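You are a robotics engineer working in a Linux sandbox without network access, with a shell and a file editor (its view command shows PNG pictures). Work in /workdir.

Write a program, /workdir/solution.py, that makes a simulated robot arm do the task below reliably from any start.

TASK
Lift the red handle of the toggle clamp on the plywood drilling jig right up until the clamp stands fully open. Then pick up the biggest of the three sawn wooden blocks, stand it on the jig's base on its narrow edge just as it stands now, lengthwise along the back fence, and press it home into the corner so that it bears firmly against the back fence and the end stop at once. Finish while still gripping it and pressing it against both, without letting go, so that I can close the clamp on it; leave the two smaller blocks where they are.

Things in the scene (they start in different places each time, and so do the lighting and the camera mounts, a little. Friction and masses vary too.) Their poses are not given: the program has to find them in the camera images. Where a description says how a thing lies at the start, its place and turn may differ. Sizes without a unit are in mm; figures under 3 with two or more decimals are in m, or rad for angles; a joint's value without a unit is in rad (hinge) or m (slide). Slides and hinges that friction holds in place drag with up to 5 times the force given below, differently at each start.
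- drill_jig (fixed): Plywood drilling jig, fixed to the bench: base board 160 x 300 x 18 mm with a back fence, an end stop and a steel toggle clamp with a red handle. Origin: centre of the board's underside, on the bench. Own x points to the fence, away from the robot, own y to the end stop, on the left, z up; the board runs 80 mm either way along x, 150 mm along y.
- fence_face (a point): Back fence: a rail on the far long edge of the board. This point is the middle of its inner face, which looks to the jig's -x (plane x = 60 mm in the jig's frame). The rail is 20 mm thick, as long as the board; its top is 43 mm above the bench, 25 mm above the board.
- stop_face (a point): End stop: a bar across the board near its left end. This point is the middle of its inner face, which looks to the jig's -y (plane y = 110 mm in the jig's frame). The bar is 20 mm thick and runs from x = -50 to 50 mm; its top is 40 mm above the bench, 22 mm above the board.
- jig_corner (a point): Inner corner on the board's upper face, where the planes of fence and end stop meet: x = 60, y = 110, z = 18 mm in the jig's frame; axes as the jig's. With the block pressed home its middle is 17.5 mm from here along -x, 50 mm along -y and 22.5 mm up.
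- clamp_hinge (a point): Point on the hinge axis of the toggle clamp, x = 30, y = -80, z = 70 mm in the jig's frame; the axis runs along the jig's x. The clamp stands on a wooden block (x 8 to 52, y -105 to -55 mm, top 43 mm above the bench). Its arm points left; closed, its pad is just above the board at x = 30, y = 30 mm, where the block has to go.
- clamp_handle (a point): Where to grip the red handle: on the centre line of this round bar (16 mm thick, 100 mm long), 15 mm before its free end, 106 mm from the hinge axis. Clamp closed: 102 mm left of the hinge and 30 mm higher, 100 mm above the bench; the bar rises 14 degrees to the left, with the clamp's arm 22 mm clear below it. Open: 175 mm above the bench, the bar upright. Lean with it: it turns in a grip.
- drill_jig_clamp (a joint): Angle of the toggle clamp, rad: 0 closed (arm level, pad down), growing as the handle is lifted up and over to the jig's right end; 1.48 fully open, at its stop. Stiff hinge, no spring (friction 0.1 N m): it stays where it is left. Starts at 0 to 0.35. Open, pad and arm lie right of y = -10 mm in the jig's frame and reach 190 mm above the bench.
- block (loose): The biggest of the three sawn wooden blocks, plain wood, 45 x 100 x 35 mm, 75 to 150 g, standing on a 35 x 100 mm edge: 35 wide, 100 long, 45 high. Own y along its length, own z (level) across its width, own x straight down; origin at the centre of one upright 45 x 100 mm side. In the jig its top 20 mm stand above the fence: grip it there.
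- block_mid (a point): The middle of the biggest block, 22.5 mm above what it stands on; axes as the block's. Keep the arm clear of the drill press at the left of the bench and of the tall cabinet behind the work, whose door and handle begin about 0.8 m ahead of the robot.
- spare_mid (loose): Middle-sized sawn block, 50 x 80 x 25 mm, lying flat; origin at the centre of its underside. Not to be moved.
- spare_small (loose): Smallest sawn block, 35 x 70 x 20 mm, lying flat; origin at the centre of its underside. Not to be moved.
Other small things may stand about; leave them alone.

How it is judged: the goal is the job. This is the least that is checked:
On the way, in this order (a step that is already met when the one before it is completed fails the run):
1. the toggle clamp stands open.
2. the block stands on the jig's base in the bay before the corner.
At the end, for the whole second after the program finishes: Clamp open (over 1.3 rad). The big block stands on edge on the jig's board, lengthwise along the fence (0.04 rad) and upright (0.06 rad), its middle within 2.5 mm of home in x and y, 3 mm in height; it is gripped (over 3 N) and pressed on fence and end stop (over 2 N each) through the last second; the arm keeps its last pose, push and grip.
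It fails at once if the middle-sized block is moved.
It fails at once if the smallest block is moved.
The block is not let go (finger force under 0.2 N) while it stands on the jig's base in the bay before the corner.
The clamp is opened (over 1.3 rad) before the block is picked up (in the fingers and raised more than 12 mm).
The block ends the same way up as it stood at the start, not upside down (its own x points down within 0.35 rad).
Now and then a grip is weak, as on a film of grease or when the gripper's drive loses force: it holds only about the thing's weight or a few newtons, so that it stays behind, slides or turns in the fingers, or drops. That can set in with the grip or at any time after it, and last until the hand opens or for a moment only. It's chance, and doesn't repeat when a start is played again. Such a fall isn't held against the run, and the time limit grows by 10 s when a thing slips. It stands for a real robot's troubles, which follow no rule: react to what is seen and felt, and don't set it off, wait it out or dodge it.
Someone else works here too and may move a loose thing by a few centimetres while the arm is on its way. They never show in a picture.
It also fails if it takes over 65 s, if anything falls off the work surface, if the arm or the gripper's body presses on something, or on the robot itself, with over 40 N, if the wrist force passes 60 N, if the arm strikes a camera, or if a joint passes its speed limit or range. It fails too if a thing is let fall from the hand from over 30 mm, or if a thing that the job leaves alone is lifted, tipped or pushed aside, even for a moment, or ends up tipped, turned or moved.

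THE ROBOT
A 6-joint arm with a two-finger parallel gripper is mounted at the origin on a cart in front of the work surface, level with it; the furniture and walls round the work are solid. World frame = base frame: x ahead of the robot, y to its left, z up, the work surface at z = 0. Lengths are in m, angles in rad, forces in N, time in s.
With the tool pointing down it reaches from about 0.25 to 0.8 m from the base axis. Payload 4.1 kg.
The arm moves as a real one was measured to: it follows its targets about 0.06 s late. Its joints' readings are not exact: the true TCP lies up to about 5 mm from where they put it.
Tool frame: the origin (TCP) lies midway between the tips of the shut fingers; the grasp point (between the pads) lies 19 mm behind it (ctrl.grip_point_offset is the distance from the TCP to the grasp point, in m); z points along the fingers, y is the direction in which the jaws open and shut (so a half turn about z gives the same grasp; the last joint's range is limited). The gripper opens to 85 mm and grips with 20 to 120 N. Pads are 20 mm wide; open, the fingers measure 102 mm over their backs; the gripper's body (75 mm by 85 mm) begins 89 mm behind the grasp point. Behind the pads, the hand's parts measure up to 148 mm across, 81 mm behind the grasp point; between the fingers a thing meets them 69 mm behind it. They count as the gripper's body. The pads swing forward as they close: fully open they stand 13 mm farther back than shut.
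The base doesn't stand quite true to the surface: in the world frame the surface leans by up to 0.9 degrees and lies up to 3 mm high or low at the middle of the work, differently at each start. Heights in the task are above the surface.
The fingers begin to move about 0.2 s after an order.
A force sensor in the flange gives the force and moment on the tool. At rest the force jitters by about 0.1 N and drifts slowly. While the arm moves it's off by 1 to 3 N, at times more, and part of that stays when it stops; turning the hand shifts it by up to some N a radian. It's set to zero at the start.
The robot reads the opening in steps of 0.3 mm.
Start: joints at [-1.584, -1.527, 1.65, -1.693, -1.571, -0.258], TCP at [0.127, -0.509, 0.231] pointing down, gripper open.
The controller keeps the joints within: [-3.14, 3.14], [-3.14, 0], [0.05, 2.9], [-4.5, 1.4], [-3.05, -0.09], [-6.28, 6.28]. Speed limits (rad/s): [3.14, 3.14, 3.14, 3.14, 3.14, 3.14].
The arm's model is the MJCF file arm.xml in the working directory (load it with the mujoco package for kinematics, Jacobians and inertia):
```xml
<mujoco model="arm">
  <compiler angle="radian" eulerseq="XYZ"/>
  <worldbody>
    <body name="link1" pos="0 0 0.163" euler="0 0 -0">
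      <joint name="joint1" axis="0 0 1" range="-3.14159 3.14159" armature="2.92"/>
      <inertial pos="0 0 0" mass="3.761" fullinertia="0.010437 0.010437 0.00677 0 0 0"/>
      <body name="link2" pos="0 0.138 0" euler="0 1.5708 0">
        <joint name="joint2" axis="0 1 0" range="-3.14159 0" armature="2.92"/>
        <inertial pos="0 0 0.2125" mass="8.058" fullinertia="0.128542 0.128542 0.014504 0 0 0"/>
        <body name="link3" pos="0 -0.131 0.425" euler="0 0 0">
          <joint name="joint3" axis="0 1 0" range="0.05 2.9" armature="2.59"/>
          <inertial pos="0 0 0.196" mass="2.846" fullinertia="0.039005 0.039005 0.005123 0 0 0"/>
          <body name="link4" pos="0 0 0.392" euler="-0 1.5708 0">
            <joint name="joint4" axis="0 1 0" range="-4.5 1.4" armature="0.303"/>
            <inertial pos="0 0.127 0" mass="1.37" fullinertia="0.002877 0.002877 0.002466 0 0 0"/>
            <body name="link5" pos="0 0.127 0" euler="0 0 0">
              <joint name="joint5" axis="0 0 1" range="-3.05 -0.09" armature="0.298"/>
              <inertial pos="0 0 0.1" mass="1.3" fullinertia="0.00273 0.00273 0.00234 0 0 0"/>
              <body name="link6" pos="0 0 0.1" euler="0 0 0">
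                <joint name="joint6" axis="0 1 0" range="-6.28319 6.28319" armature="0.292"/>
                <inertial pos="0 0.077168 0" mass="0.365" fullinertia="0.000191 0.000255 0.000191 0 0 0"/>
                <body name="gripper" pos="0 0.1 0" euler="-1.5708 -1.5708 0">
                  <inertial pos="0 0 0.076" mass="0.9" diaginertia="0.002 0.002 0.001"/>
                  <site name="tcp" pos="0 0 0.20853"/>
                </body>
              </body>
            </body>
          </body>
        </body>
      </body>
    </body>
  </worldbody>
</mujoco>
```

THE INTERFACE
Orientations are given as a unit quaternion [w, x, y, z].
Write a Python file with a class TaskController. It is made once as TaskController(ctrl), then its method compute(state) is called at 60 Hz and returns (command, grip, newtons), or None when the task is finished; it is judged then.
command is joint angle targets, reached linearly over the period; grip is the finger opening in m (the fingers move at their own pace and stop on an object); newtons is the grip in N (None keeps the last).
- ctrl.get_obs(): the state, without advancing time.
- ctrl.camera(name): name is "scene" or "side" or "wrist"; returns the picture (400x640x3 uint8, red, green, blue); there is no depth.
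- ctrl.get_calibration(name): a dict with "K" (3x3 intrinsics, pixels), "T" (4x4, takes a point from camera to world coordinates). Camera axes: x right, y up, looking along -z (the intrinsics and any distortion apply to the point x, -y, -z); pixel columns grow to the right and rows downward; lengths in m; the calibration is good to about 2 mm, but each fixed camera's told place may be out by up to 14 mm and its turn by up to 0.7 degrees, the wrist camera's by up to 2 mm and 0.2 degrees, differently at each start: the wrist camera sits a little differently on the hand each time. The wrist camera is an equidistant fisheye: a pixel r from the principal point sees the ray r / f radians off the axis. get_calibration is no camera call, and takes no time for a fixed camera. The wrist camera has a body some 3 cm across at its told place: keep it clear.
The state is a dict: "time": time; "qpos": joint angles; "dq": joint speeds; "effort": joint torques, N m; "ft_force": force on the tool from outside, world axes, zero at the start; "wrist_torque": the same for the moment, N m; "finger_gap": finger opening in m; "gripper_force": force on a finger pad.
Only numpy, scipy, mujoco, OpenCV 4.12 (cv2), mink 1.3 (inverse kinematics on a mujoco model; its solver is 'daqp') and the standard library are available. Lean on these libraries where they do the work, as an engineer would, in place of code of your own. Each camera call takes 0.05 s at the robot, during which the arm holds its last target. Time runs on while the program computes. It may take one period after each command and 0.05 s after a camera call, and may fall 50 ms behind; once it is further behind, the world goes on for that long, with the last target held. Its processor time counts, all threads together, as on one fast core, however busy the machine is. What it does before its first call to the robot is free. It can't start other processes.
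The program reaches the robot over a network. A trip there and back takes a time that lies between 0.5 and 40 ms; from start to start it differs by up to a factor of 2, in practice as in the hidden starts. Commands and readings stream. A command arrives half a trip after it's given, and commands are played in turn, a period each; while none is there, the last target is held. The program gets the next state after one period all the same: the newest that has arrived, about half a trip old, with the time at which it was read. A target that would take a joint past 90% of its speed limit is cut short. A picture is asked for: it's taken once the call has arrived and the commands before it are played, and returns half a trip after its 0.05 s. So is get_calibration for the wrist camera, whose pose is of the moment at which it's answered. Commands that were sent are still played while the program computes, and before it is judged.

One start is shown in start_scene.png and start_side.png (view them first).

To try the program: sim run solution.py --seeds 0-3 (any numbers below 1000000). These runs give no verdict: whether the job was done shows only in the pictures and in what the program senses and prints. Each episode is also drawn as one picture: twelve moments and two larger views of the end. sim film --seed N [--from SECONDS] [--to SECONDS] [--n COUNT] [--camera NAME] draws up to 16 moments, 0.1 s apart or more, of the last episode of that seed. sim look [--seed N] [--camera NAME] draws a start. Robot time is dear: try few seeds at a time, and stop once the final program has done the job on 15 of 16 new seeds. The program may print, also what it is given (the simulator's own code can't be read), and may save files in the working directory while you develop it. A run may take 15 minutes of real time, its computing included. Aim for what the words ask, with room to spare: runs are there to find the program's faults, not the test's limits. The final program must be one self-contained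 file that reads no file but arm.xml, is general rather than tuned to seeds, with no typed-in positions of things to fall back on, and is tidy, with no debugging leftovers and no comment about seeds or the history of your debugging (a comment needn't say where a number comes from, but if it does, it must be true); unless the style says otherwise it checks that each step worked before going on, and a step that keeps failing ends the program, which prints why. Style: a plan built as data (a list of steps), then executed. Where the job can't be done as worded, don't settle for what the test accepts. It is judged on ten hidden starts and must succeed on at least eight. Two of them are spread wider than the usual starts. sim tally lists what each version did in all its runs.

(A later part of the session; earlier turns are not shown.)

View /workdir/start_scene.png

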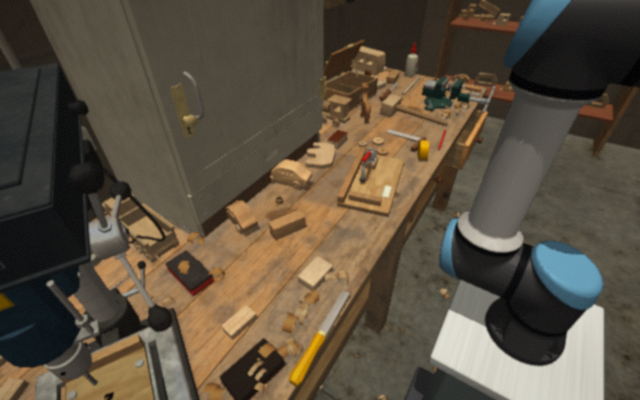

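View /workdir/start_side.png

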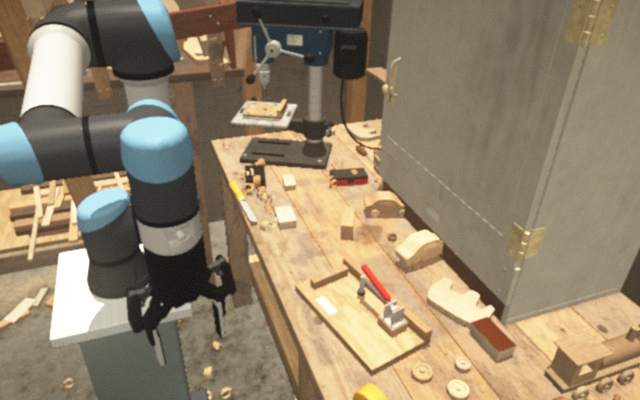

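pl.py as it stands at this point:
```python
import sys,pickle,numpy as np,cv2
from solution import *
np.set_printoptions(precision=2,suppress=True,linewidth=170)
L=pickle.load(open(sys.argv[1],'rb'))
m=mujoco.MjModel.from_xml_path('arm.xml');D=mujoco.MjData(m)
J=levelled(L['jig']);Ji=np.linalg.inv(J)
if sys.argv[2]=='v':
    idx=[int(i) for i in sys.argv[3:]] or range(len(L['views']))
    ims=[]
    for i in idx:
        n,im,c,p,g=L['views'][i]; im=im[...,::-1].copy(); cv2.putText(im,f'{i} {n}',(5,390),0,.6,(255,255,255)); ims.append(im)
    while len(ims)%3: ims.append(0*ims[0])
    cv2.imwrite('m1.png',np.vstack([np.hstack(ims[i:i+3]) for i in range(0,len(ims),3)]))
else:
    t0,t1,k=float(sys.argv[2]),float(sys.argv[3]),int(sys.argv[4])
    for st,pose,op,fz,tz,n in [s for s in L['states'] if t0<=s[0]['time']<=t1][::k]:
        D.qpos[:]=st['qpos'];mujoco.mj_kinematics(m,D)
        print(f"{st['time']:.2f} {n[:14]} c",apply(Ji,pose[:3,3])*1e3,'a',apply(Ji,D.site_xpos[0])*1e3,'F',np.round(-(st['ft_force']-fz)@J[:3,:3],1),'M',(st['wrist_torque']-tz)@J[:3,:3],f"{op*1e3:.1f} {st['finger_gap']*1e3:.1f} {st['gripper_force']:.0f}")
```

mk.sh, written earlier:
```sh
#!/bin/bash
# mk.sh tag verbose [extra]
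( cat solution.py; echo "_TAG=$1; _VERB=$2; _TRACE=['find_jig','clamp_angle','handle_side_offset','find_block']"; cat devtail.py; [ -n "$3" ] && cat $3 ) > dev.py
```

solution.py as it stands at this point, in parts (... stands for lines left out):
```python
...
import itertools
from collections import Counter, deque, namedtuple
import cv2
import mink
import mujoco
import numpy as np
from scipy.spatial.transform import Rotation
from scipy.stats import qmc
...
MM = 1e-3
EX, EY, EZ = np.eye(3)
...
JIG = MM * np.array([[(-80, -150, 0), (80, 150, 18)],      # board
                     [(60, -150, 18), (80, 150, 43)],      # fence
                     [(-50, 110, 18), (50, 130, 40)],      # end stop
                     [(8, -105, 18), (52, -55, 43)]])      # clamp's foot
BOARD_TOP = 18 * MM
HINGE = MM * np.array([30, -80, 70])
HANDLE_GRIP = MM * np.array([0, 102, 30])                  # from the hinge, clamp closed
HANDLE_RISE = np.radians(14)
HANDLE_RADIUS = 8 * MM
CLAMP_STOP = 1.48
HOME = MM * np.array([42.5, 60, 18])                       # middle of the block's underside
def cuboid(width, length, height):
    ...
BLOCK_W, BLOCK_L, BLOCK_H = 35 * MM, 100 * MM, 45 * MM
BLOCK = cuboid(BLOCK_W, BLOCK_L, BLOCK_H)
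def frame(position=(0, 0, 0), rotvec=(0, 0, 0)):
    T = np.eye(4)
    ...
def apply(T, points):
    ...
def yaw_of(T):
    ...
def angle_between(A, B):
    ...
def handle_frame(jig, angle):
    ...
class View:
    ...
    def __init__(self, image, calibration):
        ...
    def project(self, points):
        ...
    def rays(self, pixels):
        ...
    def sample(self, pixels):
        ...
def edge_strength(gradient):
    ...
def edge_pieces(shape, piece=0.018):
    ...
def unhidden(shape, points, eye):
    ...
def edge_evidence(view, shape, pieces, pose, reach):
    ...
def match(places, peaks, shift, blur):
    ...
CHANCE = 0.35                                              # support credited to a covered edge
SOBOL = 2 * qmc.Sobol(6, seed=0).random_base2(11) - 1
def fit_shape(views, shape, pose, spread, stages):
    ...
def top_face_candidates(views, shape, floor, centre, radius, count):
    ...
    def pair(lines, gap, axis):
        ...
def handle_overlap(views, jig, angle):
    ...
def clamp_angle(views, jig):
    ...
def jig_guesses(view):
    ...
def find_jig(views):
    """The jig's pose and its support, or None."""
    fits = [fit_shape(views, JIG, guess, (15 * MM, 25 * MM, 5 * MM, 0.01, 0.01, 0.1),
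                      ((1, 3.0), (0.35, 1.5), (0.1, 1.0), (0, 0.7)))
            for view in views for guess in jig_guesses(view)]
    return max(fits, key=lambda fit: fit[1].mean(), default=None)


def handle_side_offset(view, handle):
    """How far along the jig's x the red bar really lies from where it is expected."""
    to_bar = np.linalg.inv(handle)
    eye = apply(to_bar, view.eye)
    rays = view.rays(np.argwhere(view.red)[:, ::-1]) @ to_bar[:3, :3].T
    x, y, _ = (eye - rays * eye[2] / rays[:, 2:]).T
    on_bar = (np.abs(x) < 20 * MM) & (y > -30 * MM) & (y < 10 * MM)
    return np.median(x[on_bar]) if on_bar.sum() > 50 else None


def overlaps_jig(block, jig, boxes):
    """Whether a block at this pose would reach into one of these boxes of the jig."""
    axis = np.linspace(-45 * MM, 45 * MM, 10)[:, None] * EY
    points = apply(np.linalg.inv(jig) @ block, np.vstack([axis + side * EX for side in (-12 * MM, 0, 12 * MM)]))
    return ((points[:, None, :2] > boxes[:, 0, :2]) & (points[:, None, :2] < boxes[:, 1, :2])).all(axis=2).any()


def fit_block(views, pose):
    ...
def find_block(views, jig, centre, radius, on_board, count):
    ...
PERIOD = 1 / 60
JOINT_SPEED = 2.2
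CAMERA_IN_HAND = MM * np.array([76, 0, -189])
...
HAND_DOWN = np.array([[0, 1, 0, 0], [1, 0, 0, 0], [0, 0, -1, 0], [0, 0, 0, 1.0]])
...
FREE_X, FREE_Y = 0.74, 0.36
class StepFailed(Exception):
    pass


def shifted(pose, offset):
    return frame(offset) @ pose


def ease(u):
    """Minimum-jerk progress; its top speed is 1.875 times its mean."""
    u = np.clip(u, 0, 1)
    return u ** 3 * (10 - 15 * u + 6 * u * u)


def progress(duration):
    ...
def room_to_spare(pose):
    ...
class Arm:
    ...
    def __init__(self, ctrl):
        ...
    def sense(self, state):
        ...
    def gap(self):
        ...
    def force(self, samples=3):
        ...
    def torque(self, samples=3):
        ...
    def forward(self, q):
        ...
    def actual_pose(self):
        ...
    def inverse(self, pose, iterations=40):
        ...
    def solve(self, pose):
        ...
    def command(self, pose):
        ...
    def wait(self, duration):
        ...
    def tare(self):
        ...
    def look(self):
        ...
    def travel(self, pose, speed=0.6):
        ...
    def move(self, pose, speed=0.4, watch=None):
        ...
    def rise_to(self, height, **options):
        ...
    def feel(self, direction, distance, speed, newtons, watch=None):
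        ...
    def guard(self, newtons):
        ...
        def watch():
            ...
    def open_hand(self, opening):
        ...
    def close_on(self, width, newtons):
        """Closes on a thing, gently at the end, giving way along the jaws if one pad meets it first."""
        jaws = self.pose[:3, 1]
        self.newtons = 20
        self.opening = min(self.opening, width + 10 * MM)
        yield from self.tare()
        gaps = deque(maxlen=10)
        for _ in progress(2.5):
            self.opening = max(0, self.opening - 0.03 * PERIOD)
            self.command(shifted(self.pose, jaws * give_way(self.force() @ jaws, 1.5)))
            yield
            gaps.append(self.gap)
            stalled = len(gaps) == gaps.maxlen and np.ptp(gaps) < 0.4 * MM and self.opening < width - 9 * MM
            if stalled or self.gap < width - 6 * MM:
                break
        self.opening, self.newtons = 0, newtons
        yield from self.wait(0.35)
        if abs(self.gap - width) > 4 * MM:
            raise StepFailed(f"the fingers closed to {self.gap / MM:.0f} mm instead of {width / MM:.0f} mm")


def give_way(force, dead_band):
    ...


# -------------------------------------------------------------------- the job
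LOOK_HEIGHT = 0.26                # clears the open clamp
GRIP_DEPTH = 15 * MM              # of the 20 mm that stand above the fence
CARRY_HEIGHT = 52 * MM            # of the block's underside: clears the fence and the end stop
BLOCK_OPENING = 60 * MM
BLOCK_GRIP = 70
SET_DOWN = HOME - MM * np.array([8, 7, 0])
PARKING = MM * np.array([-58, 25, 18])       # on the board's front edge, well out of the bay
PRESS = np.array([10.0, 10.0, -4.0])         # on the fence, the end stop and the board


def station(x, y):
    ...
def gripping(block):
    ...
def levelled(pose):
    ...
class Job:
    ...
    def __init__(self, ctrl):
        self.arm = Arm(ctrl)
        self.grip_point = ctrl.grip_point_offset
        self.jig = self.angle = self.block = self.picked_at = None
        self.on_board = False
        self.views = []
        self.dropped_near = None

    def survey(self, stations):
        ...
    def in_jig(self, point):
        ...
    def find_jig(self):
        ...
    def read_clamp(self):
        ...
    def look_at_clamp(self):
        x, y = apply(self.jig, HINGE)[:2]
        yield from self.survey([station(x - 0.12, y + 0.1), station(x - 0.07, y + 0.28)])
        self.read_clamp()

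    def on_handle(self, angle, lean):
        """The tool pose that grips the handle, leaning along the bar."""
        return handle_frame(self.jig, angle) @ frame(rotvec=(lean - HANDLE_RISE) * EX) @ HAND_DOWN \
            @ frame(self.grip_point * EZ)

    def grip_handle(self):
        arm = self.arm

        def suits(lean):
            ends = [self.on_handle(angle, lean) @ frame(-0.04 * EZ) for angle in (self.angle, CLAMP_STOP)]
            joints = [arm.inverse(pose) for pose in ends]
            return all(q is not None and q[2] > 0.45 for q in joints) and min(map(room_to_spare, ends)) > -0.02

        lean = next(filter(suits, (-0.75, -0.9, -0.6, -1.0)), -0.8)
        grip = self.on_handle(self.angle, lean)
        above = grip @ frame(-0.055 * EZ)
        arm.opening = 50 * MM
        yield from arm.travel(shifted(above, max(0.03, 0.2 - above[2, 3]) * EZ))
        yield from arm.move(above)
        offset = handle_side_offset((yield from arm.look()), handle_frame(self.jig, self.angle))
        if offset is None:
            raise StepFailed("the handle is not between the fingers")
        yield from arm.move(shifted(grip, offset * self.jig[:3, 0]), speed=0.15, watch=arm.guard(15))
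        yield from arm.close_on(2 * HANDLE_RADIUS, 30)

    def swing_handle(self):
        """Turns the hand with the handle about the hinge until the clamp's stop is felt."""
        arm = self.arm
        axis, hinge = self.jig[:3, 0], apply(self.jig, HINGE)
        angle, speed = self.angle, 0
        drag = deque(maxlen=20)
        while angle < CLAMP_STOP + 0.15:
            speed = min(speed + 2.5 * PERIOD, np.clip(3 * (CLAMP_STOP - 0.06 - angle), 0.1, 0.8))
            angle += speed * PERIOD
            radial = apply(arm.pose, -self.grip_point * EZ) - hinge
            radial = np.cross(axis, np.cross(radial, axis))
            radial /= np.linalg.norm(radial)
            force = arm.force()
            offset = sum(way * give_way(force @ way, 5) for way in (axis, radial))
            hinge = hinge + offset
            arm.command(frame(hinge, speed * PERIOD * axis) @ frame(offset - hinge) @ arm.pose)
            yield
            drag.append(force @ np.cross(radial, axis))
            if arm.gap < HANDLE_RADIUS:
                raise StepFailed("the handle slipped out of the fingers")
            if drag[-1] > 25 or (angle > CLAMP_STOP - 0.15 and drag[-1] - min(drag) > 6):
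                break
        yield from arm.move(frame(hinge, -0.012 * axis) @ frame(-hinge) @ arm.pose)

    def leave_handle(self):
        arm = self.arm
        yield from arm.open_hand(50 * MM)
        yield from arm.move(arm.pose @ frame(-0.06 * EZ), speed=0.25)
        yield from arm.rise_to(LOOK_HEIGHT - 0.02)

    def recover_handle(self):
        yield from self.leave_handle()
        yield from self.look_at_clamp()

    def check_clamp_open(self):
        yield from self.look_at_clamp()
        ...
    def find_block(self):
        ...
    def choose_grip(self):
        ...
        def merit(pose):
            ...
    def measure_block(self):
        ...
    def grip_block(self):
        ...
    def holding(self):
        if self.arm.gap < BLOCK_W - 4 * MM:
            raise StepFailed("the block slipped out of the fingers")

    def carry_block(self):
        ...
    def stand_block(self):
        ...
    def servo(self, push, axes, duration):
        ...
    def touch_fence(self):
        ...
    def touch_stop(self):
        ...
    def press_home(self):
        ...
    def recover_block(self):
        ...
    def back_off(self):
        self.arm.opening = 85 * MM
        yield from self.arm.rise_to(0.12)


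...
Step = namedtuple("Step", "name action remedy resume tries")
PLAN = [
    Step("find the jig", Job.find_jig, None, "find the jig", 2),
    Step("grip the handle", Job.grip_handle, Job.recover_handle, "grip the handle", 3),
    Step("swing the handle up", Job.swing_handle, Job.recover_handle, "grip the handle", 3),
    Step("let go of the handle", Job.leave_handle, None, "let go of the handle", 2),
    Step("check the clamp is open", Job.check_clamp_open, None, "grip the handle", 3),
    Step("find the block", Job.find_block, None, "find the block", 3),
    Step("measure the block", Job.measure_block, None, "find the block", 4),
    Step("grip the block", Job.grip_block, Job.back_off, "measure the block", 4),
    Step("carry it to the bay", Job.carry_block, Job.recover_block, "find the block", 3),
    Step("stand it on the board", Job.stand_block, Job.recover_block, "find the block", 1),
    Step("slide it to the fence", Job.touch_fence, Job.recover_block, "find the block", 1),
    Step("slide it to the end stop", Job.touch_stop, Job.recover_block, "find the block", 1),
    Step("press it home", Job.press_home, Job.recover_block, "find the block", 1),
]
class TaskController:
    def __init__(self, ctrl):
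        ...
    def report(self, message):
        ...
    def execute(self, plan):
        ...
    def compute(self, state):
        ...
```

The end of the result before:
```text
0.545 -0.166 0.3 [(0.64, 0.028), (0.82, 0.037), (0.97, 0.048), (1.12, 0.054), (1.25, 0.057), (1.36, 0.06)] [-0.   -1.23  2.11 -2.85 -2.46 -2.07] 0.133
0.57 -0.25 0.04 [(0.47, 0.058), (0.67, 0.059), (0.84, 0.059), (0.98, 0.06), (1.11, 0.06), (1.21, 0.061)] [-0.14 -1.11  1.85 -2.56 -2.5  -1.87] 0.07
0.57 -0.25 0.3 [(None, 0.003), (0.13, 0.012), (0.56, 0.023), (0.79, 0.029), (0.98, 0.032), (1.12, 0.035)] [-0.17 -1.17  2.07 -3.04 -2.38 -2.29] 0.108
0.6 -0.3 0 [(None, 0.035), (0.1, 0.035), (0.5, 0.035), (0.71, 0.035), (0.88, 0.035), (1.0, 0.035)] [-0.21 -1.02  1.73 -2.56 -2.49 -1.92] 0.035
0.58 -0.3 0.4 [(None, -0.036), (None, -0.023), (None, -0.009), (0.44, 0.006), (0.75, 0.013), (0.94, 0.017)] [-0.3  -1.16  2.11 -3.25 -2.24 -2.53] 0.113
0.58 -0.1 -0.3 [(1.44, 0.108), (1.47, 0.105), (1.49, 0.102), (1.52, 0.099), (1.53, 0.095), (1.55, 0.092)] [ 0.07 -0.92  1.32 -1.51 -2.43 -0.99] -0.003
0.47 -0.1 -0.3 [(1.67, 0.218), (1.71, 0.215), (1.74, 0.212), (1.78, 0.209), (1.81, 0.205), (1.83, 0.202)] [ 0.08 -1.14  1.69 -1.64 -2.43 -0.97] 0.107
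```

```bash
cd /workdir; python - <<'E'
s=open('solution.py').read()
def rep(a,b):
    global s
    assert s.count(a)==1,(s.count(a),a); s=s.replace(a,b)
def between(a,b,new):
    global s
    i=s.index(a); j=s.index(b,i); s=s[:i]+new+s[j:]
between('def handle_side_offset','def overlaps_jig','''def handle_side_offset(view, handle):
    """How far along the jig's x the red bar really lies from where it is expected, or None."""
    to_bar = np.linalg.inv(handle @ frame(-10 * MM * EY))
    eye = apply(to_bar, view.eye)
    rays = view.rays(np.argwhere(view.red)[:, ::-1]) @ to_bar[:3, :3].T
    nearest = eye - rays * (rays @ eye)[:, None]
    on_bar = np.linalg.norm(nearest, axis=1) < 25 * MM
    return np.median(nearest[on_bar, 0]) if on_bar.sum() > 50 else None


''')
rep("if abs(self.gap - width) > 4 * MM:","if not width - 6 * MM < self.gap < width + 2 * MM:")
rep("BLOCK_GRIP = 70","BLOCK_GRIP = 50")
rep("if self.arm.gap < BLOCK_W - 4 * MM:","if self.arm.gap < BLOCK_W - 7 * MM:")
rep("[station(x - 0.12, y + 0.1), station(x - 0.07, y + 0.28)]","[station(x - 0.16, y - 0.02), station(x - 0.15, y + 0.11)]")
between("        def suits(lean):","        above = grip @","""        self.lean = self.best_lean(self.angle, (-0.9, -0.75, -0.6, -0.45))
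        grip = self.on_handle(self.angle, self.lean)
""")
rep("    def grip_handle(self):","""    def best_lean(self, angle, leans):
        \"\"\"The first of the leans that leaves the arm reach and room at this clamp angle.\"\"\"
        for lean in leans:
            pose = self.on_handle(angle, lean)
            q = self.arm.inverse(pose)
            if q is not None and q[2] > 0.6 and room_to_spare(pose) > 0.005:
                break
        return lean

    def grip_handle(self):""")
rep("self.jig = self.angle = self.block","self.jig = self.angle = self.lean = self.block")
rep("        drag = deque(maxlen=20)\n","""        drag = deque(maxlen=20)
        # Where the arm could not follow the handle all the way, the bar turns a little in the grip.
        last_lean = self.best_lean(CLAMP_STOP + 0.05, np.arange(self.lean, -1.45, -0.1))
        unlean = (last_lean - self.lean) / max(CLAMP_STOP - angle, 0.5)
""")
rep("np.clip(3 * (CLAMP_STOP - 0.06 - angle), 0.1, 0.8)","np.clip(4 * (CLAMP_STOP - 0.04 - angle), 0.12, 0.8)")
rep("""            radial = apply(arm.pose, -self.grip_point * EZ) - hinge
            radial = np.cross(axis, np.cross(radial, axis))
""","""            pads = apply(arm.pose, -self.grip_point * EZ)
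            radial = np.cross(axis, np.cross(pads - hinge, axis))
""")
rep("""            arm.command(frame(hinge, speed * PERIOD * axis) @ frame(offset - hinge) @ arm.pose)
""","""            pose = turned(arm.pose, pads, unlean * speed * PERIOD * axis)
            arm.command(turned(shifted(pose, offset), hinge, speed * PERIOD * axis))
""")
rep("frame(hinge, -0.012 * axis) @ frame(-hinge) @ arm.pose","turned(arm.pose, hinge, -0.012 * axis)")
rep("def ease(u):","""def turned(pose, centre, rotvec):
    return frame(centre, rotvec) @ frame(-centre) @ pose


def ease(u):""")
between("        yield from arm.move(arm.pose @ frame(-0.06 * EZ), speed=0.25)","    def recover_handle","""        upright = levelled(self.jig) @ HAND_DOWN
        upright[:3, 3] = *arm.pose[:2, 3], LOOK_HEIGHT - 0.02
        yield from arm.move(upright)

""")
rep("""        self.arm.opening = 85 * MM
        yield from self.arm.rise_to(0.12)""","""        yield from self.arm.open_hand(85 * MM)
        yield from self.arm.rise_to(0.12)""")
rep("    def recover_handle","    def recover_handle")
open('solution.py','w').write(s)
E
./mk.sh 2 1; sim run dev.py --seeds 0-2
```

```text
seed 0: ran (34.07 s, 0.56 s of it while the program computed)
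  peaks (forces smoothed over 0.04 s; joint_speed as a share of its limit): {'wrist_N': 15.44, 'joint_speed': 0.69}
  printed:
            find_jig [ 0.519 -0.112  0.005] 0.018 [0.638 0.659]
            clamp_angle [0.29 0.75]
      1.8 ok find the jig: tcp [-48.   33.6 255.6] F [5.  2.7 0.5] M [-0.1   0.16  0.04] gap 85.0 gf 0
            handle_side_offset 0.0024
      5.8 ok grip the handle: tcp [ 30.2  -1.6 113.3] F [-1.5 -2.5 -1.8] M [ 0.2  -0.12 -0.08] gap 13.3 gf 35
      8.9 ok swing the handle up: tcp [ 29.  -93.3 158.6] F [ 3.8 -5.3  2.1] M [-0.72  1.16  0.83] gap 13.3 gf 35
     10.1 ok let go of the handle: tcp [ 29.6 -92.9 234.9] F [-0.1 -2.4  2.5] M [-0.81 -0.04  0.07] gap 50.1 gf 0
            clamp_angle [1.48 0.73]
     12.2 ok check the clamp is open: tcp [-119.5   32.7  255.5] F [ 2.1 -5.4  2.6] M [-0.78  0.03  0.02] gap 50.1 gf 0
            find_block [0.533 0.17  0.004] 0.183 [0.669 0.743 0.551]
     14.6 ok find the block: tcp [ 17.7 352.4 255.1] F [ 2.3 -5.3  2.5] M [-0.79  0.04  0.02] gap 85.0 gf 0
            find_block [0.533 0.167 0.007] 0.186 [0.743 0.648]
     18.0 ok measure the block: tcp [-41.7 221.5 115.6] F [-1.3  0.6  2.9] M [-0.99 -0.1   0.08] gap 85.0 gf 0
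     21.1 ok grip the block: tcp [ 20.  279.4  32.7] F [ 0.  -0.1 -6.8] M [0.04 0.06 0.01] gap 31.4 gf 53
     23.6 ok carry it to the bay: tcp [34.5 53.  81.9] F [ 0.6 -0.6  1.6] M [ 0.01  0.01 -0.01] gap 31.4 gf 53
     26.6 ok stand it on the board: tcp [34.6 53.  49.2] F [ 0.2 -0.7 -3. ] M [-0.    0.06  0.  ] gap 31.4 gf 53
     28.4 ok slide it to the fence: tcp [43.2 52.9 49.3] F [ 2.6  0.3 -2. ] M [-0.28  0.62  0.08] gap 31.4 gf 53
     29.2 ok slide it to the end stop: tcp [43.3 57.3 49.4] F [ 2.2  7.5 -1.6] M [-2.21  0.6   0.15] gap 31.4 gf 53
     32.7 ok press it home: tcp [43.6 57.3 49.3] F [ 9.1  9.5 -4.6] M [-2.92  2.75  0.21] gap 31.4 gf 53
     32.7 s  done: the clamp is open and the block is held against the fence and the end stop
    data/run_2_112.pkl
seed 1: ran (31.38 s, 0.17 s of it while the program computed)
  peaks (forces smoothed over 0.04 s; joint_speed as a share of its limit): {'wrist_N': 15.57, 'joint_speed': 0.69}
  printed:
            find_jig [ 0.544 -0.166  0.001] 0.298 [0.673 0.596]
            clamp_angle [0.13  0.712]
      1.8 ok find the jig: tcp [-45.4 104.2 258.8] F [-1.9 -3.5 -0. ] M [ 0.01 -0.03  0.06] gap 85.0 gf 0
            handle_side_offset -0.0
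      6.2 ok grip the handle: tcp [31.3  4.8 99.8] F [-4.  -4.2 -2.2] M [ 0.42 -0.74  0.53] gap 13.3 gf 35
      9.5 ok swing the handle up: tcp [ 30.7 -93.1 160. ] F [ 1.4 -2.4 -4.5] M [-1.21  0.53  0.3 ] gap 13.3 gf 34
     10.6 ok let go of the handle: tcp [ 31.1 -92.7 238.6] F [-0.9  0.  -2.6] M [-1.1  -0.03  0.02] gap 50.1 gf 0
            clamp_angle [1.47  0.369]
     13.0 s  could not check the clamp is open: the red handle is not where the jig has it
            handle_side_offset -0.0008
     17.6 ok grip the handle: tcp [ 30.5 -89.  159.3] F [-7.2  2.2 -1.6] M [-0.33 -1.54 -1.1 ] gap 13.6 gf 35
     18.0 ok swing the handle up: tcp [ 30.5 -89.1 159.4] F [-5.  -3.3 -1.7] M [ 0.74 -0.96 -0.73] gap 13.6 gf 35
     19.1 ok let go of the handle: tcp [ 30.3 -88.5 238.5] F [ 0.1 -3.1  0.9] M [ 1.12  0.03 -0.01] gap 50.1 gf 0
            clamp_angle [1.47  0.373]
     21.5 s  could not check the clamp is open: the red handle is not where the jig has it
            handle_side_offset -0.0008
     26.1 ok grip the handle: tcp [ 30.5 -89.  159.3] F [-7.5  2.3 -1.3] M [-0.32 -1.51 -1.08] gap 13.6 gf 35
     26.5 ok swing the handle up: tcp [ 30.5 -89.1 159.4] F [-4.8 -2.3 -1.1] M [ 0.74 -0.9  -0.7 ] gap 13.6 gf 35
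     27.6 ok let go of the handle: tcp [ 30.3 -88.5 238.4] F [-0.2 -3.6  0.1] M [1.12 0.02 0.  ] gap 50.1 gf 0
            clamp_angle [1.47  0.373]
     30.0 s  could not check the clamp is open: the red handle is not where the jig has it
     30.0 s  giving up after 3 tries to check the clamp is open
    data/run_2_165.pkl
seed 2: ran (34.18 s, 0.61 s of it while the program computed)
  peaks (forces smoothed over 0.04 s; joint_speed as a share of its limit): {'wrist_N': 17.75, 'joint_speed': 0.69}; upsets: ['block was moved 19 mm at 16.9 s']
  printed:
            find_jig [ 0.554 -0.253 -0.001] 0.04 [0.716 0.613]
            clamp_angle [0.25  0.774]
      1.8 ok find the jig: tcp [-77.4 176.4 261.2] F [ 0.2 -0.9  0.7] M [ 0.   -0.02 -0.01] gap 85.0 gf 0
            handle_side_offset 0.0016
      6.1 ok grip the handle: tcp [ 29.9   0.4 109.8] F [ 3.3 -3.8 -3.6] M [ 0.29  0.84 -0.7 ] gap 13.3 gf 35
      9.4 ok swing the handle up: tcp [ 28.4 -93.8 157.9] F [ 6.6 -7.5  4.6] M [-1.51  1.28  0.97] gap 13.3 gf 34
     10.5 ok let go of the handle: tcp [ 29.4 -93.5 240.7] F [ 0.7 -1.5 -1.2] M [-0.86 -0.03 -0.02] gap 50.1 gf 0
            clamp_angle [1.49  0.796]
     12.7 ok check the clamp is open: tcp [-116.3   36.3  261.2] F [-0.9  0.7 -0.5] M [-1.03 -0.01 -0.04] gap 50.1 gf 0
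            find_block [0.545 0.031 0.001] 2.543 [0.735 0.848 0.774]
     15.0 ok find the block: tcp [ -4.7 493.6 260.8] F [-0.8  0.1 -0.3] M [-1.02 -0.03 -0.03] gap 85.0 gf 0
            find_block [0.561 0.022 0.003] 2.542 [0.718 0.694]
     18.1 ok measure the block: tcp [ 28.7 202.4 120.8] F [-0.2 -0.5 -0.7] M [-1.03 -0.03 -0.02] gap 85.0 gf 0
     21.1 ok grip the block: tcp [ 18.4 274.   34.3] F [-0.1  0.1 -6.4] M [ 0.01  0.02 -0.01] gap 31.4 gf 53
     23.6 ok carry it to the bay: tcp [34.4 53.  81.9] F [0.7 0.3 0.7] M [ 0.   -0.01  0.01] gap 31.4 gf 53
     26.4 ok stand it on the board: tcp [34.7 52.8 50.7] F [-0.1  0.  -3.2] M [-0.14 -0.14  0.  ] gap 31.4 gf 53
     28.2 ok slide it to the fence: tcp [43.2 52.7 50.8] F [ 2.5  0.8 -3.1] M [-0.34  0.57 -0.08] gap 31.4 gf 53
     29.4 ok slide it to the end stop: tcp [43.2 59.4 50.9] F [ 0.5  8.2 -0.5] M [-2.42  0.06 -0.03] gap 31.4 gf 53
     32.9 ok press it home: tcp [43.5 59.4 50.9] F [ 9.   9.3 -4.4] M [-2.74  2.53  0.  ] gap 31.4 gf 53
     32.9 s  done: the clamp is open and the block is held against the fence and the end stop
    data/run_2_252.pkl
seed 0 drawn, picture: /workdir/pics/film_12_0.png
seed 1 drawn, picture: /workdir/pics/film_12_1.png
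seed 2 drawn, picture: /workdir/pics/film_12_2.png
3 run
```

View /workdir/pics/film_12_2.png

```bash
cd /workdir; python pl.py data/run_2_165.pkl v 3 4 5; cp m1.png m2.png; python pl.py data/run_2_112.pkl v 10 11 12; cp m1.png m3.png;  python pl.py data/run_2_252.pkl v 10 11 12; python -c "
import cv2,numpy as np
cv2.imwrite('m1.png',np.vstack([cv2.imread(f'm{i}.png') for i in (2,3,1)]))"; python pl.py data/run_2_112.pkl 21.1 32 7 | cut -c1-150
```

View /workdir/m1.png

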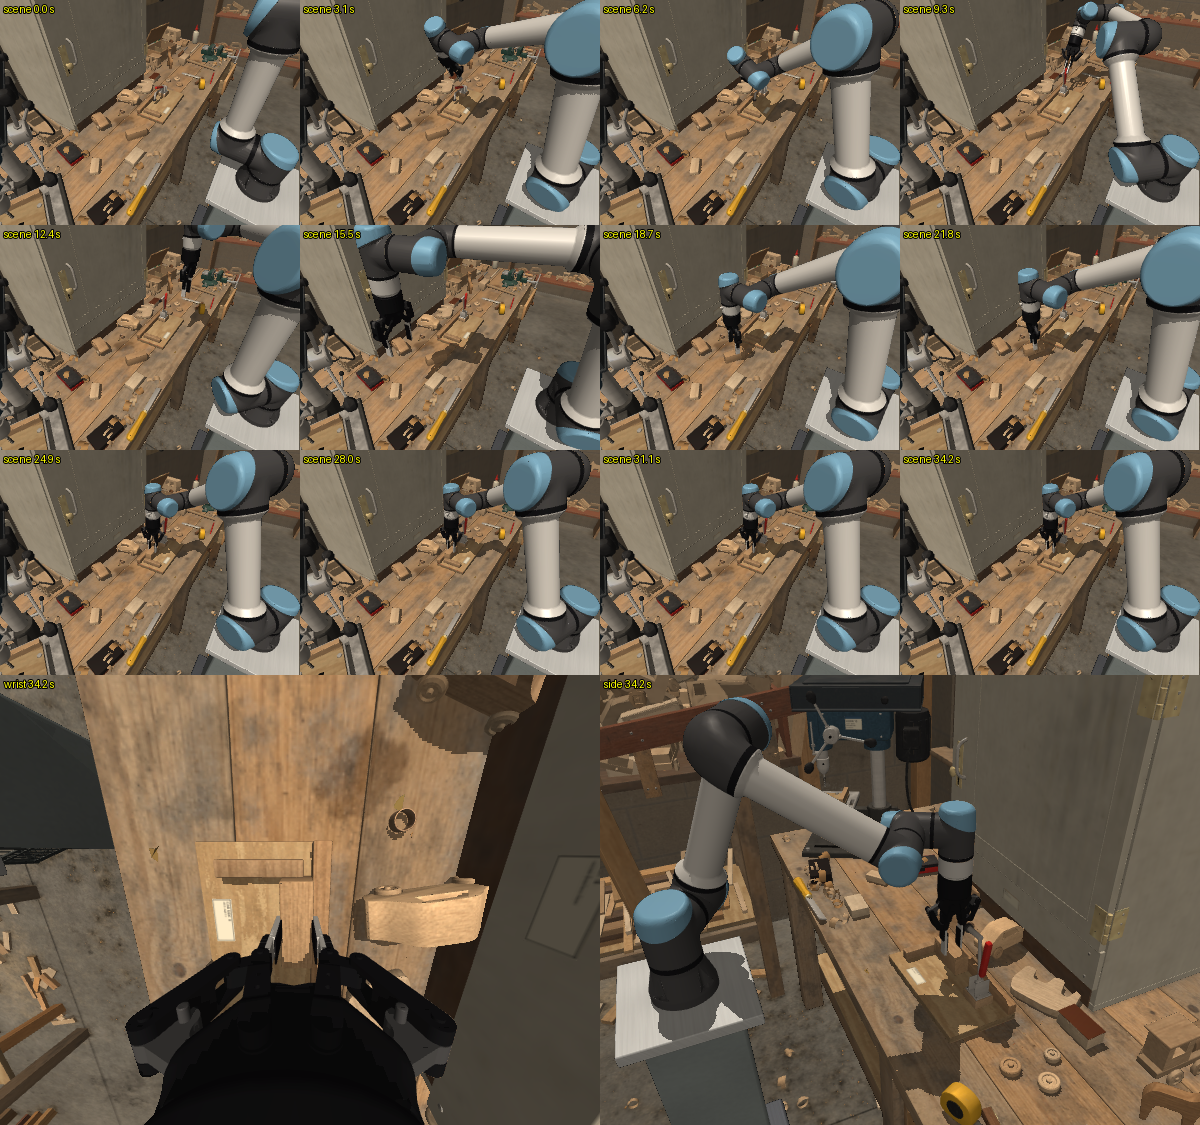

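```text
21.10 carry it to th c [ 19.49 279.37  32.13] a [ 20.   279.4   32.71] F [ 0.1 -0.3 -7. ] M [0.05 0.06 0.01] 0.0 31.4 53
21.22 carry it to th c [ 19.49 279.37  35.43] a [ 19.88 279.4   32.8 ] F [-1.2  0.3 -0.9] M [ 0.01 -0.13 -0.01] 0.0 31.4 53
21.33 carry it to th c [ 19.49 279.37  47.5 ] a [ 19.17 279.32  36.75] F [-0.6 -0.1  2.6] M [0.01 0.01 0.  ] 0.0 31.4 53
21.45 carry it to th c [ 19.49 279.37  64.32] a [ 19.22 279.35  49.9 ] F [0.4 0.1 2.7] M [ 0.01  0.   -0.01] 0.0 31.4 53
21.57 carry it to th c [ 19.49 279.37  77.5 ] a [ 19.48 279.37  66.74] F [-0.4 -0.7  2.4] M [-0.01 -0.01  0.01] 0.0 31.4 53
21.68 carry it to th c [ 19.49 279.37  81.93] a [ 19.67 279.39  78.77] F [-0.3 -0.6  1.4] M [-0.   -0.02  0.  ] 0.0 31.4 53
21.80 carry it to th c [ 19.49 279.37  82.  ] a [ 19.62 279.38  82.12] F [-0.5 -0.4  1.7] M [ 0.01 -0.03 -0.01] 0.0 31.4 53
21.92 carry it to th c [ 19.49 279.36  82.  ] a [ 19.45 279.37  81.98] F [-0.2 -0.3  1.4] M [ 0.   -0.01 -0.  ] 0.0 31.4 53
22.12 carry it to th c [ 19.6  277.79  82.  ] a [ 19.45 279.23  81.92] F [-0.2 -0.3  1.7] M [ 0.03 -0.03 -0.  ] 0.0 31.4 53
22.24 carry it to th c [ 20.09 270.28  82.  ] a [ 19.57 276.94  81.92] F [ 0.5 -1.2  1.5] M [ 0.12 -0.01 -0.01] 0.0 31.4 53
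22.36 carry it to th c [ 21.14 254.53  82.  ] a [ 20.14 268.19  81.9 ] F [ 0.5 -2.4  1.6] M [ 0.15  0.   -0.01] 0.0 31.4 53
22.48 carry it to th c [ 22.73 230.55  82.  ] a [ 21.28 251.08  81.9 ] F [ 0.4 -0.8  2.1] M [ 0.13  0.   -0.01] 0.0 31.4 53
22.59 carry it to th c [ 24.75 200.13  82.  ] a [ 22.99 225.92  81.93] F [ 1.6 -1.1  0.7] M [ 0.1   0.01 -0.  ] 0.0 31.4 53
22.71 carry it to th c [ 27.   166.18  82.  ] a [ 25.12 194.74  81.98] F [-0.6 -0.8  1.2] M [ 0.04 -0.01 -0.  ] 0.0 31.4 53
22.82 carry it to th c [ 29.25 132.24  82.  ] a [ 27.37 160.57  81.95] F [-0.3 -1.8  2.4] M [0.01 0.01 0.  ] 0.0 31.4 53
22.94 carry it to th c [ 31.26 101.82  82.  ] a [ 29.58 126.99  81.93] F [ 1.3 -1.3  0.8] M [-0.05 -0.   -0.01] 0.0 31.4 53
23.06 carry it to th c [32.85 77.84 82.  ] a [31.53 97.43 81.93] F [1.7 0.9 0.4] M [-0.1   0.01  0.  ] 0.0 31.4 53
23.18 carry it to th c [33.9  62.09 82.  ] a [33.   74.72 81.9 ] F [ 2.4 -0.5  2.5] M [-0.11  0.02 -0.  ] 0.0 31.4 53
23.29 carry it to th c [34.4  54.58 82.  ] a [33.94 60.35 81.89] F [ 0.5 -0.2  1.4] M [-0.1   0.   -0.01] 0.0 31.4 53
23.41 carry it to th c [34.5 53.  82. ] a [34.37 53.99 81.88] F [0.8 0.  1.7] M [-0.08  0.01  0.  ] 0.0 31.4 53
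23.52 carry it to th c [34.5 53.  82. ] a [34.43 52.94 81.87] F [ 0.8 -0.8  1.4] M [ 0.01  0.02 -0.01] 0.0 31.4 53
23.74 stand it on th c [34.5  53.   81.93] a [34.45 53.01 81.91] F [ 0.7 -0.6  1.7] M [0.01 0.03 0.  ] 0.0 31.4 53
23.86 stand it on th c [34.5  53.   77.94] a [34.5  53.   81.58] F [ 0.7 -0.4  1.2] M [0.01 0.02 0.01] 0.0 31.4 53
23.98 stand it on th c [34.5  53.   67.68] a [34.63 52.97 76.53] F [0.6 0.4 1.2] M [0.   0.02 0.01] 0.0 31.4 53
24.09 stand it on th c [34.5  53.   58.03] a [34.5  52.99 65.88] F [ 0.8 -0.2  1.9] M [-0.02  0.   -0.  ] 0.0 31.4 53
24.21 stand it on th c [34.5  53.   55.01] a [34.28 53.06 57.03] F [ 0.5 -0.   2. ] M [-0.01  0.01  0.  ] 0.0 31.4 53
24.32 stand it on th c [34.5 53.  55. ] a [34.3  53.06 54.75] F [0.4 0.2 1. ] M [-0.02  0.01 -0.  ] 0.0 31.4 53
24.44 stand it on th c [34.5 53.  55. ] a [34.42 53.03 54.87] F [0.5 0.2 1. ] M [-0.02  0.02 -0.  ] 0.0 31.4 53
24.56 stand it on th c [34.5  53.   54.73] a [34.43 53.02 54.91] F [ 0.1 -0.1  0.2] M [ 0.   -0.01  0.  ] 0.0 31.4 53
24.68 stand it on th c [34.5  53.   53.81] a [34.47 53.01 54.53] F [ 0.  -0.3 -0.2] M [0.01 0.02 0.  ] 0.0 31.4 53
24.79 stand it on th c [34.5  53.   52.88] a [34.44 53.02 53.58] F [ 0.8 -0.2  0. ] M [ 0.02  0.02 -0.  ] 0.0 31.4 53
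24.91 stand it on th c [34.5  53.   51.95] a [34.45 53.01 52.65] F [ 0.9 -0.6  0.1] M [ 0.01  0.02 -0.01] 0.0 31.4 53
25.02 stand it on th c [34.5  53.   51.02] a [34.44 53.01 51.71] F [ 0.  -0.2  0.6] M [0.01 0.01 0.  ] 0.0 31.4 53
25.14 stand it on th c [34.5  53.   50.09] a [34.45 53.03 50.79] F [ 0.3 -0.   0.3] M [ 0.01  0.   -0.  ] 0.0 31.4 53
25.26 stand it on th c [34.5  53.   49.16] a [34.43 53.02 49.84] F [ 0.3 -0.2  0.6] M [0.02 0.01 0.01] 0.0 31.4 53
25.38 stand it on th c [34.5  53.   49.13] a [34.59 52.98 49.15] F [ 1.7 -1.1 -8.2] M [ 0.2   0.63 -0.01] 0.0 31.4 53
25.49 stand it on th c [34.5  53.   49.09] a [34.59 52.95 49.24] F [-0.4 -0.6 -1. ] M [-0.03 -0.05 -0.  ] 0.0 31.4 53
25.61 stand it on th c [34.5 53.  49. ] a [34.61 52.96 49.22] F [ 0.2 -0.5 -3.1] M [0.04 0.12 0.01] 0.0 31.4 53
25.73 stand it on th c [34.5  53.   48.94] a [34.62 52.97 49.2 ] F [ 0.9 -0.6 -4.6] M [ 0.09  0.31 -0.  ] 0.0 31.4 53
25.84 stand it on th c [34.5 53.  48.9] a [34.63 52.94 49.19] F [ 1.2 -0.9 -5.2] M [ 0.11  0.39 -0.01] 0.0 31.4 53
25.96 stand it on th c [34.5  53.   48.86] a [34.65 52.94 49.18] F [ 1.4 -0.6 -5.6] M [ 0.12  0.46 -0.  ] 0.0 31.4 53
26.07 stand it on th c [34.5  53.   48.86] a [34.68 52.91 49.19] F [ 1.2 -0.8 -6.1] M [0.14 0.52 0.  ] 0.0 31.4 53
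26.19 stand it on th c [34.5  53.   48.93] a [34.65 52.94 49.18] F [ 1.3 -0.9 -5.1] M [0.1  0.42 0.  ] 0.0 31.4 53
26.31 stand it on th c [34.5  53.   48.98] a [34.64 52.94 49.2 ] F [ 0.6 -0.4 -4. ] M [ 0.05  0.24 -0.  ] 0.0 31.4 53
26.43 stand it on th c [34.5  53.   49.02] a [34.64 52.95 49.22] F [ 0.4 -0.3 -3.2] M [ 0.02  0.14 -0.  ] 0.0 31.4 53
26.54 stand it on th c [34.5  53.   49.05] a [34.63 52.96 49.21] F [ 0.1 -0.5 -3.1] M [-0.01  0.07  0.  ] 0.0 31.4 53
26.66 slide it to th c [35.31 53.   49.05] a [34.75 52.99 49.22] F [ 1.  -0.9 -3.8] M [ 0.01  0.33 -0.  ] 0.0 31.4 53
26.77 slide it to th c [36.13 53.   49.05] a [35.51 52.95 49.22] F [ 1.1 -0.2 -3. ] M [-0.02  0.31 -0.  ] 0.0 31.4 53
26.89 slide it to th c [36.94 53.   49.05] a [36.3  52.94 49.19] F [ 1.2 -0.4 -3.1] M [-0.03  0.32  0.01] 0.0 31.4 53
27.01 slide it to th c [37.76 53.   49.05] a [37.14 52.92 49.21] F [ 1.1  0.1 -3.3] M [-0.03  0.32  0.  ] 0.0 31.4 53
27.12 slide it to th c [38.57 53.   49.05] a [37.95 52.94 49.22] F [ 1.  -0.2 -2.7] M [-0.03  0.32 -0.01] 0.0 31.4 53
27.24 slide it to th c [39.38 53.   49.05] a [38.76 52.93 49.21] F [ 1.  -0.8 -3.1] M [-0.02  0.33 -0.01] 0.0 31.4 53
27.36 slide it to th c [40.2  53.   49.05] a [39.58 52.93 49.22] F [ 1.1 -0.4 -2.7] M [-0.03  0.31 -0.  ] 0.0 31.4 53
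27.48 slide it to th c [41.01 53.   49.05] a [40.4  52.93 49.23] F [ 1.4 -0.8 -3.2] M [-0.02  0.33  0.  ] 0.0 31.4 53
27.59 slide it to th c [41.83 53.   49.05] a [41.21 52.94 49.23] F [ 1.2 -0.9 -3.5] M [-0.02  0.35  0.01] 0.0 31.4 53
27.71 slide it to th c [42.64 53.   49.05] a [42.03 52.93 49.24] F [ 1.6 -0.7 -3.5] M [-0.02  0.34 -0.  ] 0.0 31.4 53
27.82 slide it to th c [43.45 53.   49.05] a [42.85 52.91 49.24] F [ 1.7 -0.3 -3.2] M [-0.02  0.35  0.01] 0.0 31.4 53
27.94 slide it to th c [43.46 53.   49.07] a [43.38 52.93 49.2 ] F [ 7.9 -0.6 -8.4] M [0.11 2.28 0.1 ] 0.0 31.4 53
28.06 slide it to th c [43.39 53.   49.16] a [43.29 52.85 49.26] F [ 3.6  0.1 -3.9] M [-0.21  1.05  0.11] 0.0 31.4 53
28.18 slide it to th c [43.37 53.   49.19] a [43.27 52.84 49.25] F [ 3.   0.4 -2.8] M [-0.26  0.77  0.1 ] 0.0 31.4 53
28.29 slide it to th c [43.36 53.   49.21] a [43.25 52.87 49.24] F [ 2.7  0.1 -2.6] M [-0.27  0.69  0.09] 0.0 31.4 53
28.41 slide it to th c [43.35 53.   49.23] a [43.23 52.85 49.26] F [ 2.5  0.4 -2.1] M [-0.29  0.61  0.08] 0.0 31.4 53
28.52 slide it to th c [43.35 53.81 49.23] a [43.25 53.07 49.27] F [ 2.5  0.6 -1.9] M [-0.28  0.58  0.07] 0.0 31.4 53
28.64 slide it to th c [43.35 54.63 49.23] a [43.23 53.81 49.24] F [ 2.2  0.4 -1.9] M [-0.25  0.55  0.07] 0.0 31.4 53
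28.76 slide it to th c [43.35 55.44 49.23] a [43.26 54.64 49.26] F [ 1.8  0.  -2.2] M [-0.25  0.54  0.06] 0.0 31.4 53
28.88 slide it to th c [43.35 56.26 49.23] a [43.26 55.43 49.28] F [ 2.3  0.3 -1.8] M [-0.26  0.54  0.07] 0.0 31.4 53
28.99 slide it to th c [43.35 57.07 49.23] a [43.27 56.25 49.29] F [ 1.6  0.6 -2.3] M [-0.27  0.54  0.05] 0.0 31.4 53
29.11 slide it to th c [43.35 57.88 49.23] a [43.27 57.03 49.28] F [ 1.8  2.5 -1.7] M [-0.83  0.49  0.1 ] 0.0 31.4 53
29.23 slide it to th c [43.35 58.7  49.23] a [43.27 57.23 49.35] F [ 2.4  7.7 -1.5] M [-2.21  0.59  0.15] 0.0 31.4 53
29.34 press it home c [43.46 58.16 49.2 ] a [43.28 57.17 49.41] F [ 2.3  7.1 -1.9] M [-2.24  0.69  0.15] 0.0 31.4 53
29.46 press it home c [43.56 58.2  49.17] a [43.32 57.17 49.35] F [ 3.5  7.  -2.4] M [-2.24  0.98  0.17] 0.0 31.4 53
29.57 press it home c [43.65 58.24 49.15] a [43.37 57.22 49.32] F [ 4.4  7.4 -3. ] M [-2.22  1.26  0.17] 0.0 31.4 53
29.69 press it home c [43.72 58.28 49.14] a [43.38 57.24 49.31] F [ 5.   7.5 -3.7] M [-2.25  1.51  0.18] 0.0 31.4 53
29.81 press it home c [43.79 58.31 49.14] a [43.41 57.23 49.31] F [ 5.7  7.2 -4.4] M [-2.29  1.74  0.18] 0.0 31.4 53
29.93 press it home c [43.84 58.35 49.15] a [43.42 57.22 49.31] F [ 6.2  7.7 -4.4] M [-2.36  1.89  0.18] 0.0 31.4 53
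30.04 press it home c [43.89 58.38 49.16] a [43.43 57.24 49.29] F [ 7.   8.1 -4.9] M [-2.42  2.04  0.18] 0.0 31.4 53
30.16 press it home c [43.93 58.41 49.17] a [43.45 57.25 49.31] F [ 7.1  8.1 -4.8] M [-2.48  2.14  0.19] 0.0 31.4 53
30.27 press it home c [43.97 58.44 49.18] a [43.47 57.25 49.31] F [ 7.4  8.3 -5.3] M [-2.52  2.23  0.19] 0.0 31.4 53
30.39 press it home c [44.01 58.46 49.19] a [43.48 57.26 49.3 ] F [ 7.7  8.6 -4.9] M [-2.57  2.31  0.19] 0.0 31.4 53
30.51 press it home c [44.04 58.48 49.21] a [43.48 57.26 49.3 ] F [ 8.   8.6 -4.7] M [-2.61  2.37  0.19] 0.0 31.4 53
30.62 press it home c [44.07 58.5  49.22] a [43.5  57.25 49.31] F [ 8.2  8.9 -4.9] M [-2.67  2.42  0.19] 0.0 31.4 53
30.74 press it home c [44.09 58.51 49.23] a [43.5  57.28 49.3 ] F [ 8.4  8.7 -5. ] M [-2.69  2.47  0.2 ] 0.0 31.4 53
30.86 press it home c [44.12 58.53 49.25] a [43.5  57.27 49.3 ] F [ 8.3  8.9 -4.9] M [-2.73  2.52  0.2 ] 0.0 31.4 53
30.98 press it home c [44.14 58.54 49.26] a [43.5  57.28 49.29] F [ 8.8  9.3 -4.9] M [-2.76  2.55  0.2 ] 0.0 31.4 53
31.09 press it home c [44.16 58.55 49.27] a [43.52 57.28 49.31] F [ 8.4  9.3 -4.4] M [-2.79  2.58  0.19] 0.0 31.4 53
31.21 press it home c [44.18 58.56 49.28] a [43.54 57.27 49.33] F [ 8.9  9.3 -4.7] M [-2.81  2.61  0.2 ] 0.0 31.4 53
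31.32 press it home c [44.2  58.58 49.29] a [43.53 57.25 49.31] F [ 8.8  9.3 -4.6] M [-2.84  2.64  0.2 ] 0.0 31.4 53
31.44 press it home c [44.21 58.58 49.3 ] a [43.53 57.28 49.32] F [ 8.8  9.4 -4.8] M [-2.85  2.67  0.21] 0.0 31.4 53
31.56 press it home c [44.23 58.59 49.31] a [43.54 57.29 49.33] F [ 8.9  9.5 -4.8] M [-2.88  2.69  0.2 ] 0.0 31.4 53
31.68 press it home c [44.24 58.6  49.32] a [43.54 57.29 49.33] F [ 9.1  9.5 -4.6] M [-2.9   2.72  0.2 ] 0.0 31.4 53
31.79 press it home c [44.25 58.6  49.33] a [43.54 57.28 49.32] F [ 9.2  9.6 -4.5] M [-2.92  2.74  0.21] 0.0 31.4 53
31.91 press it home c [44.25 58.6  49.33] a [43.55 57.27 49.34] F [ 8.8  9.9 -4.4] M [-2.9   2.74  0.21] 0.0 31.4 53
```

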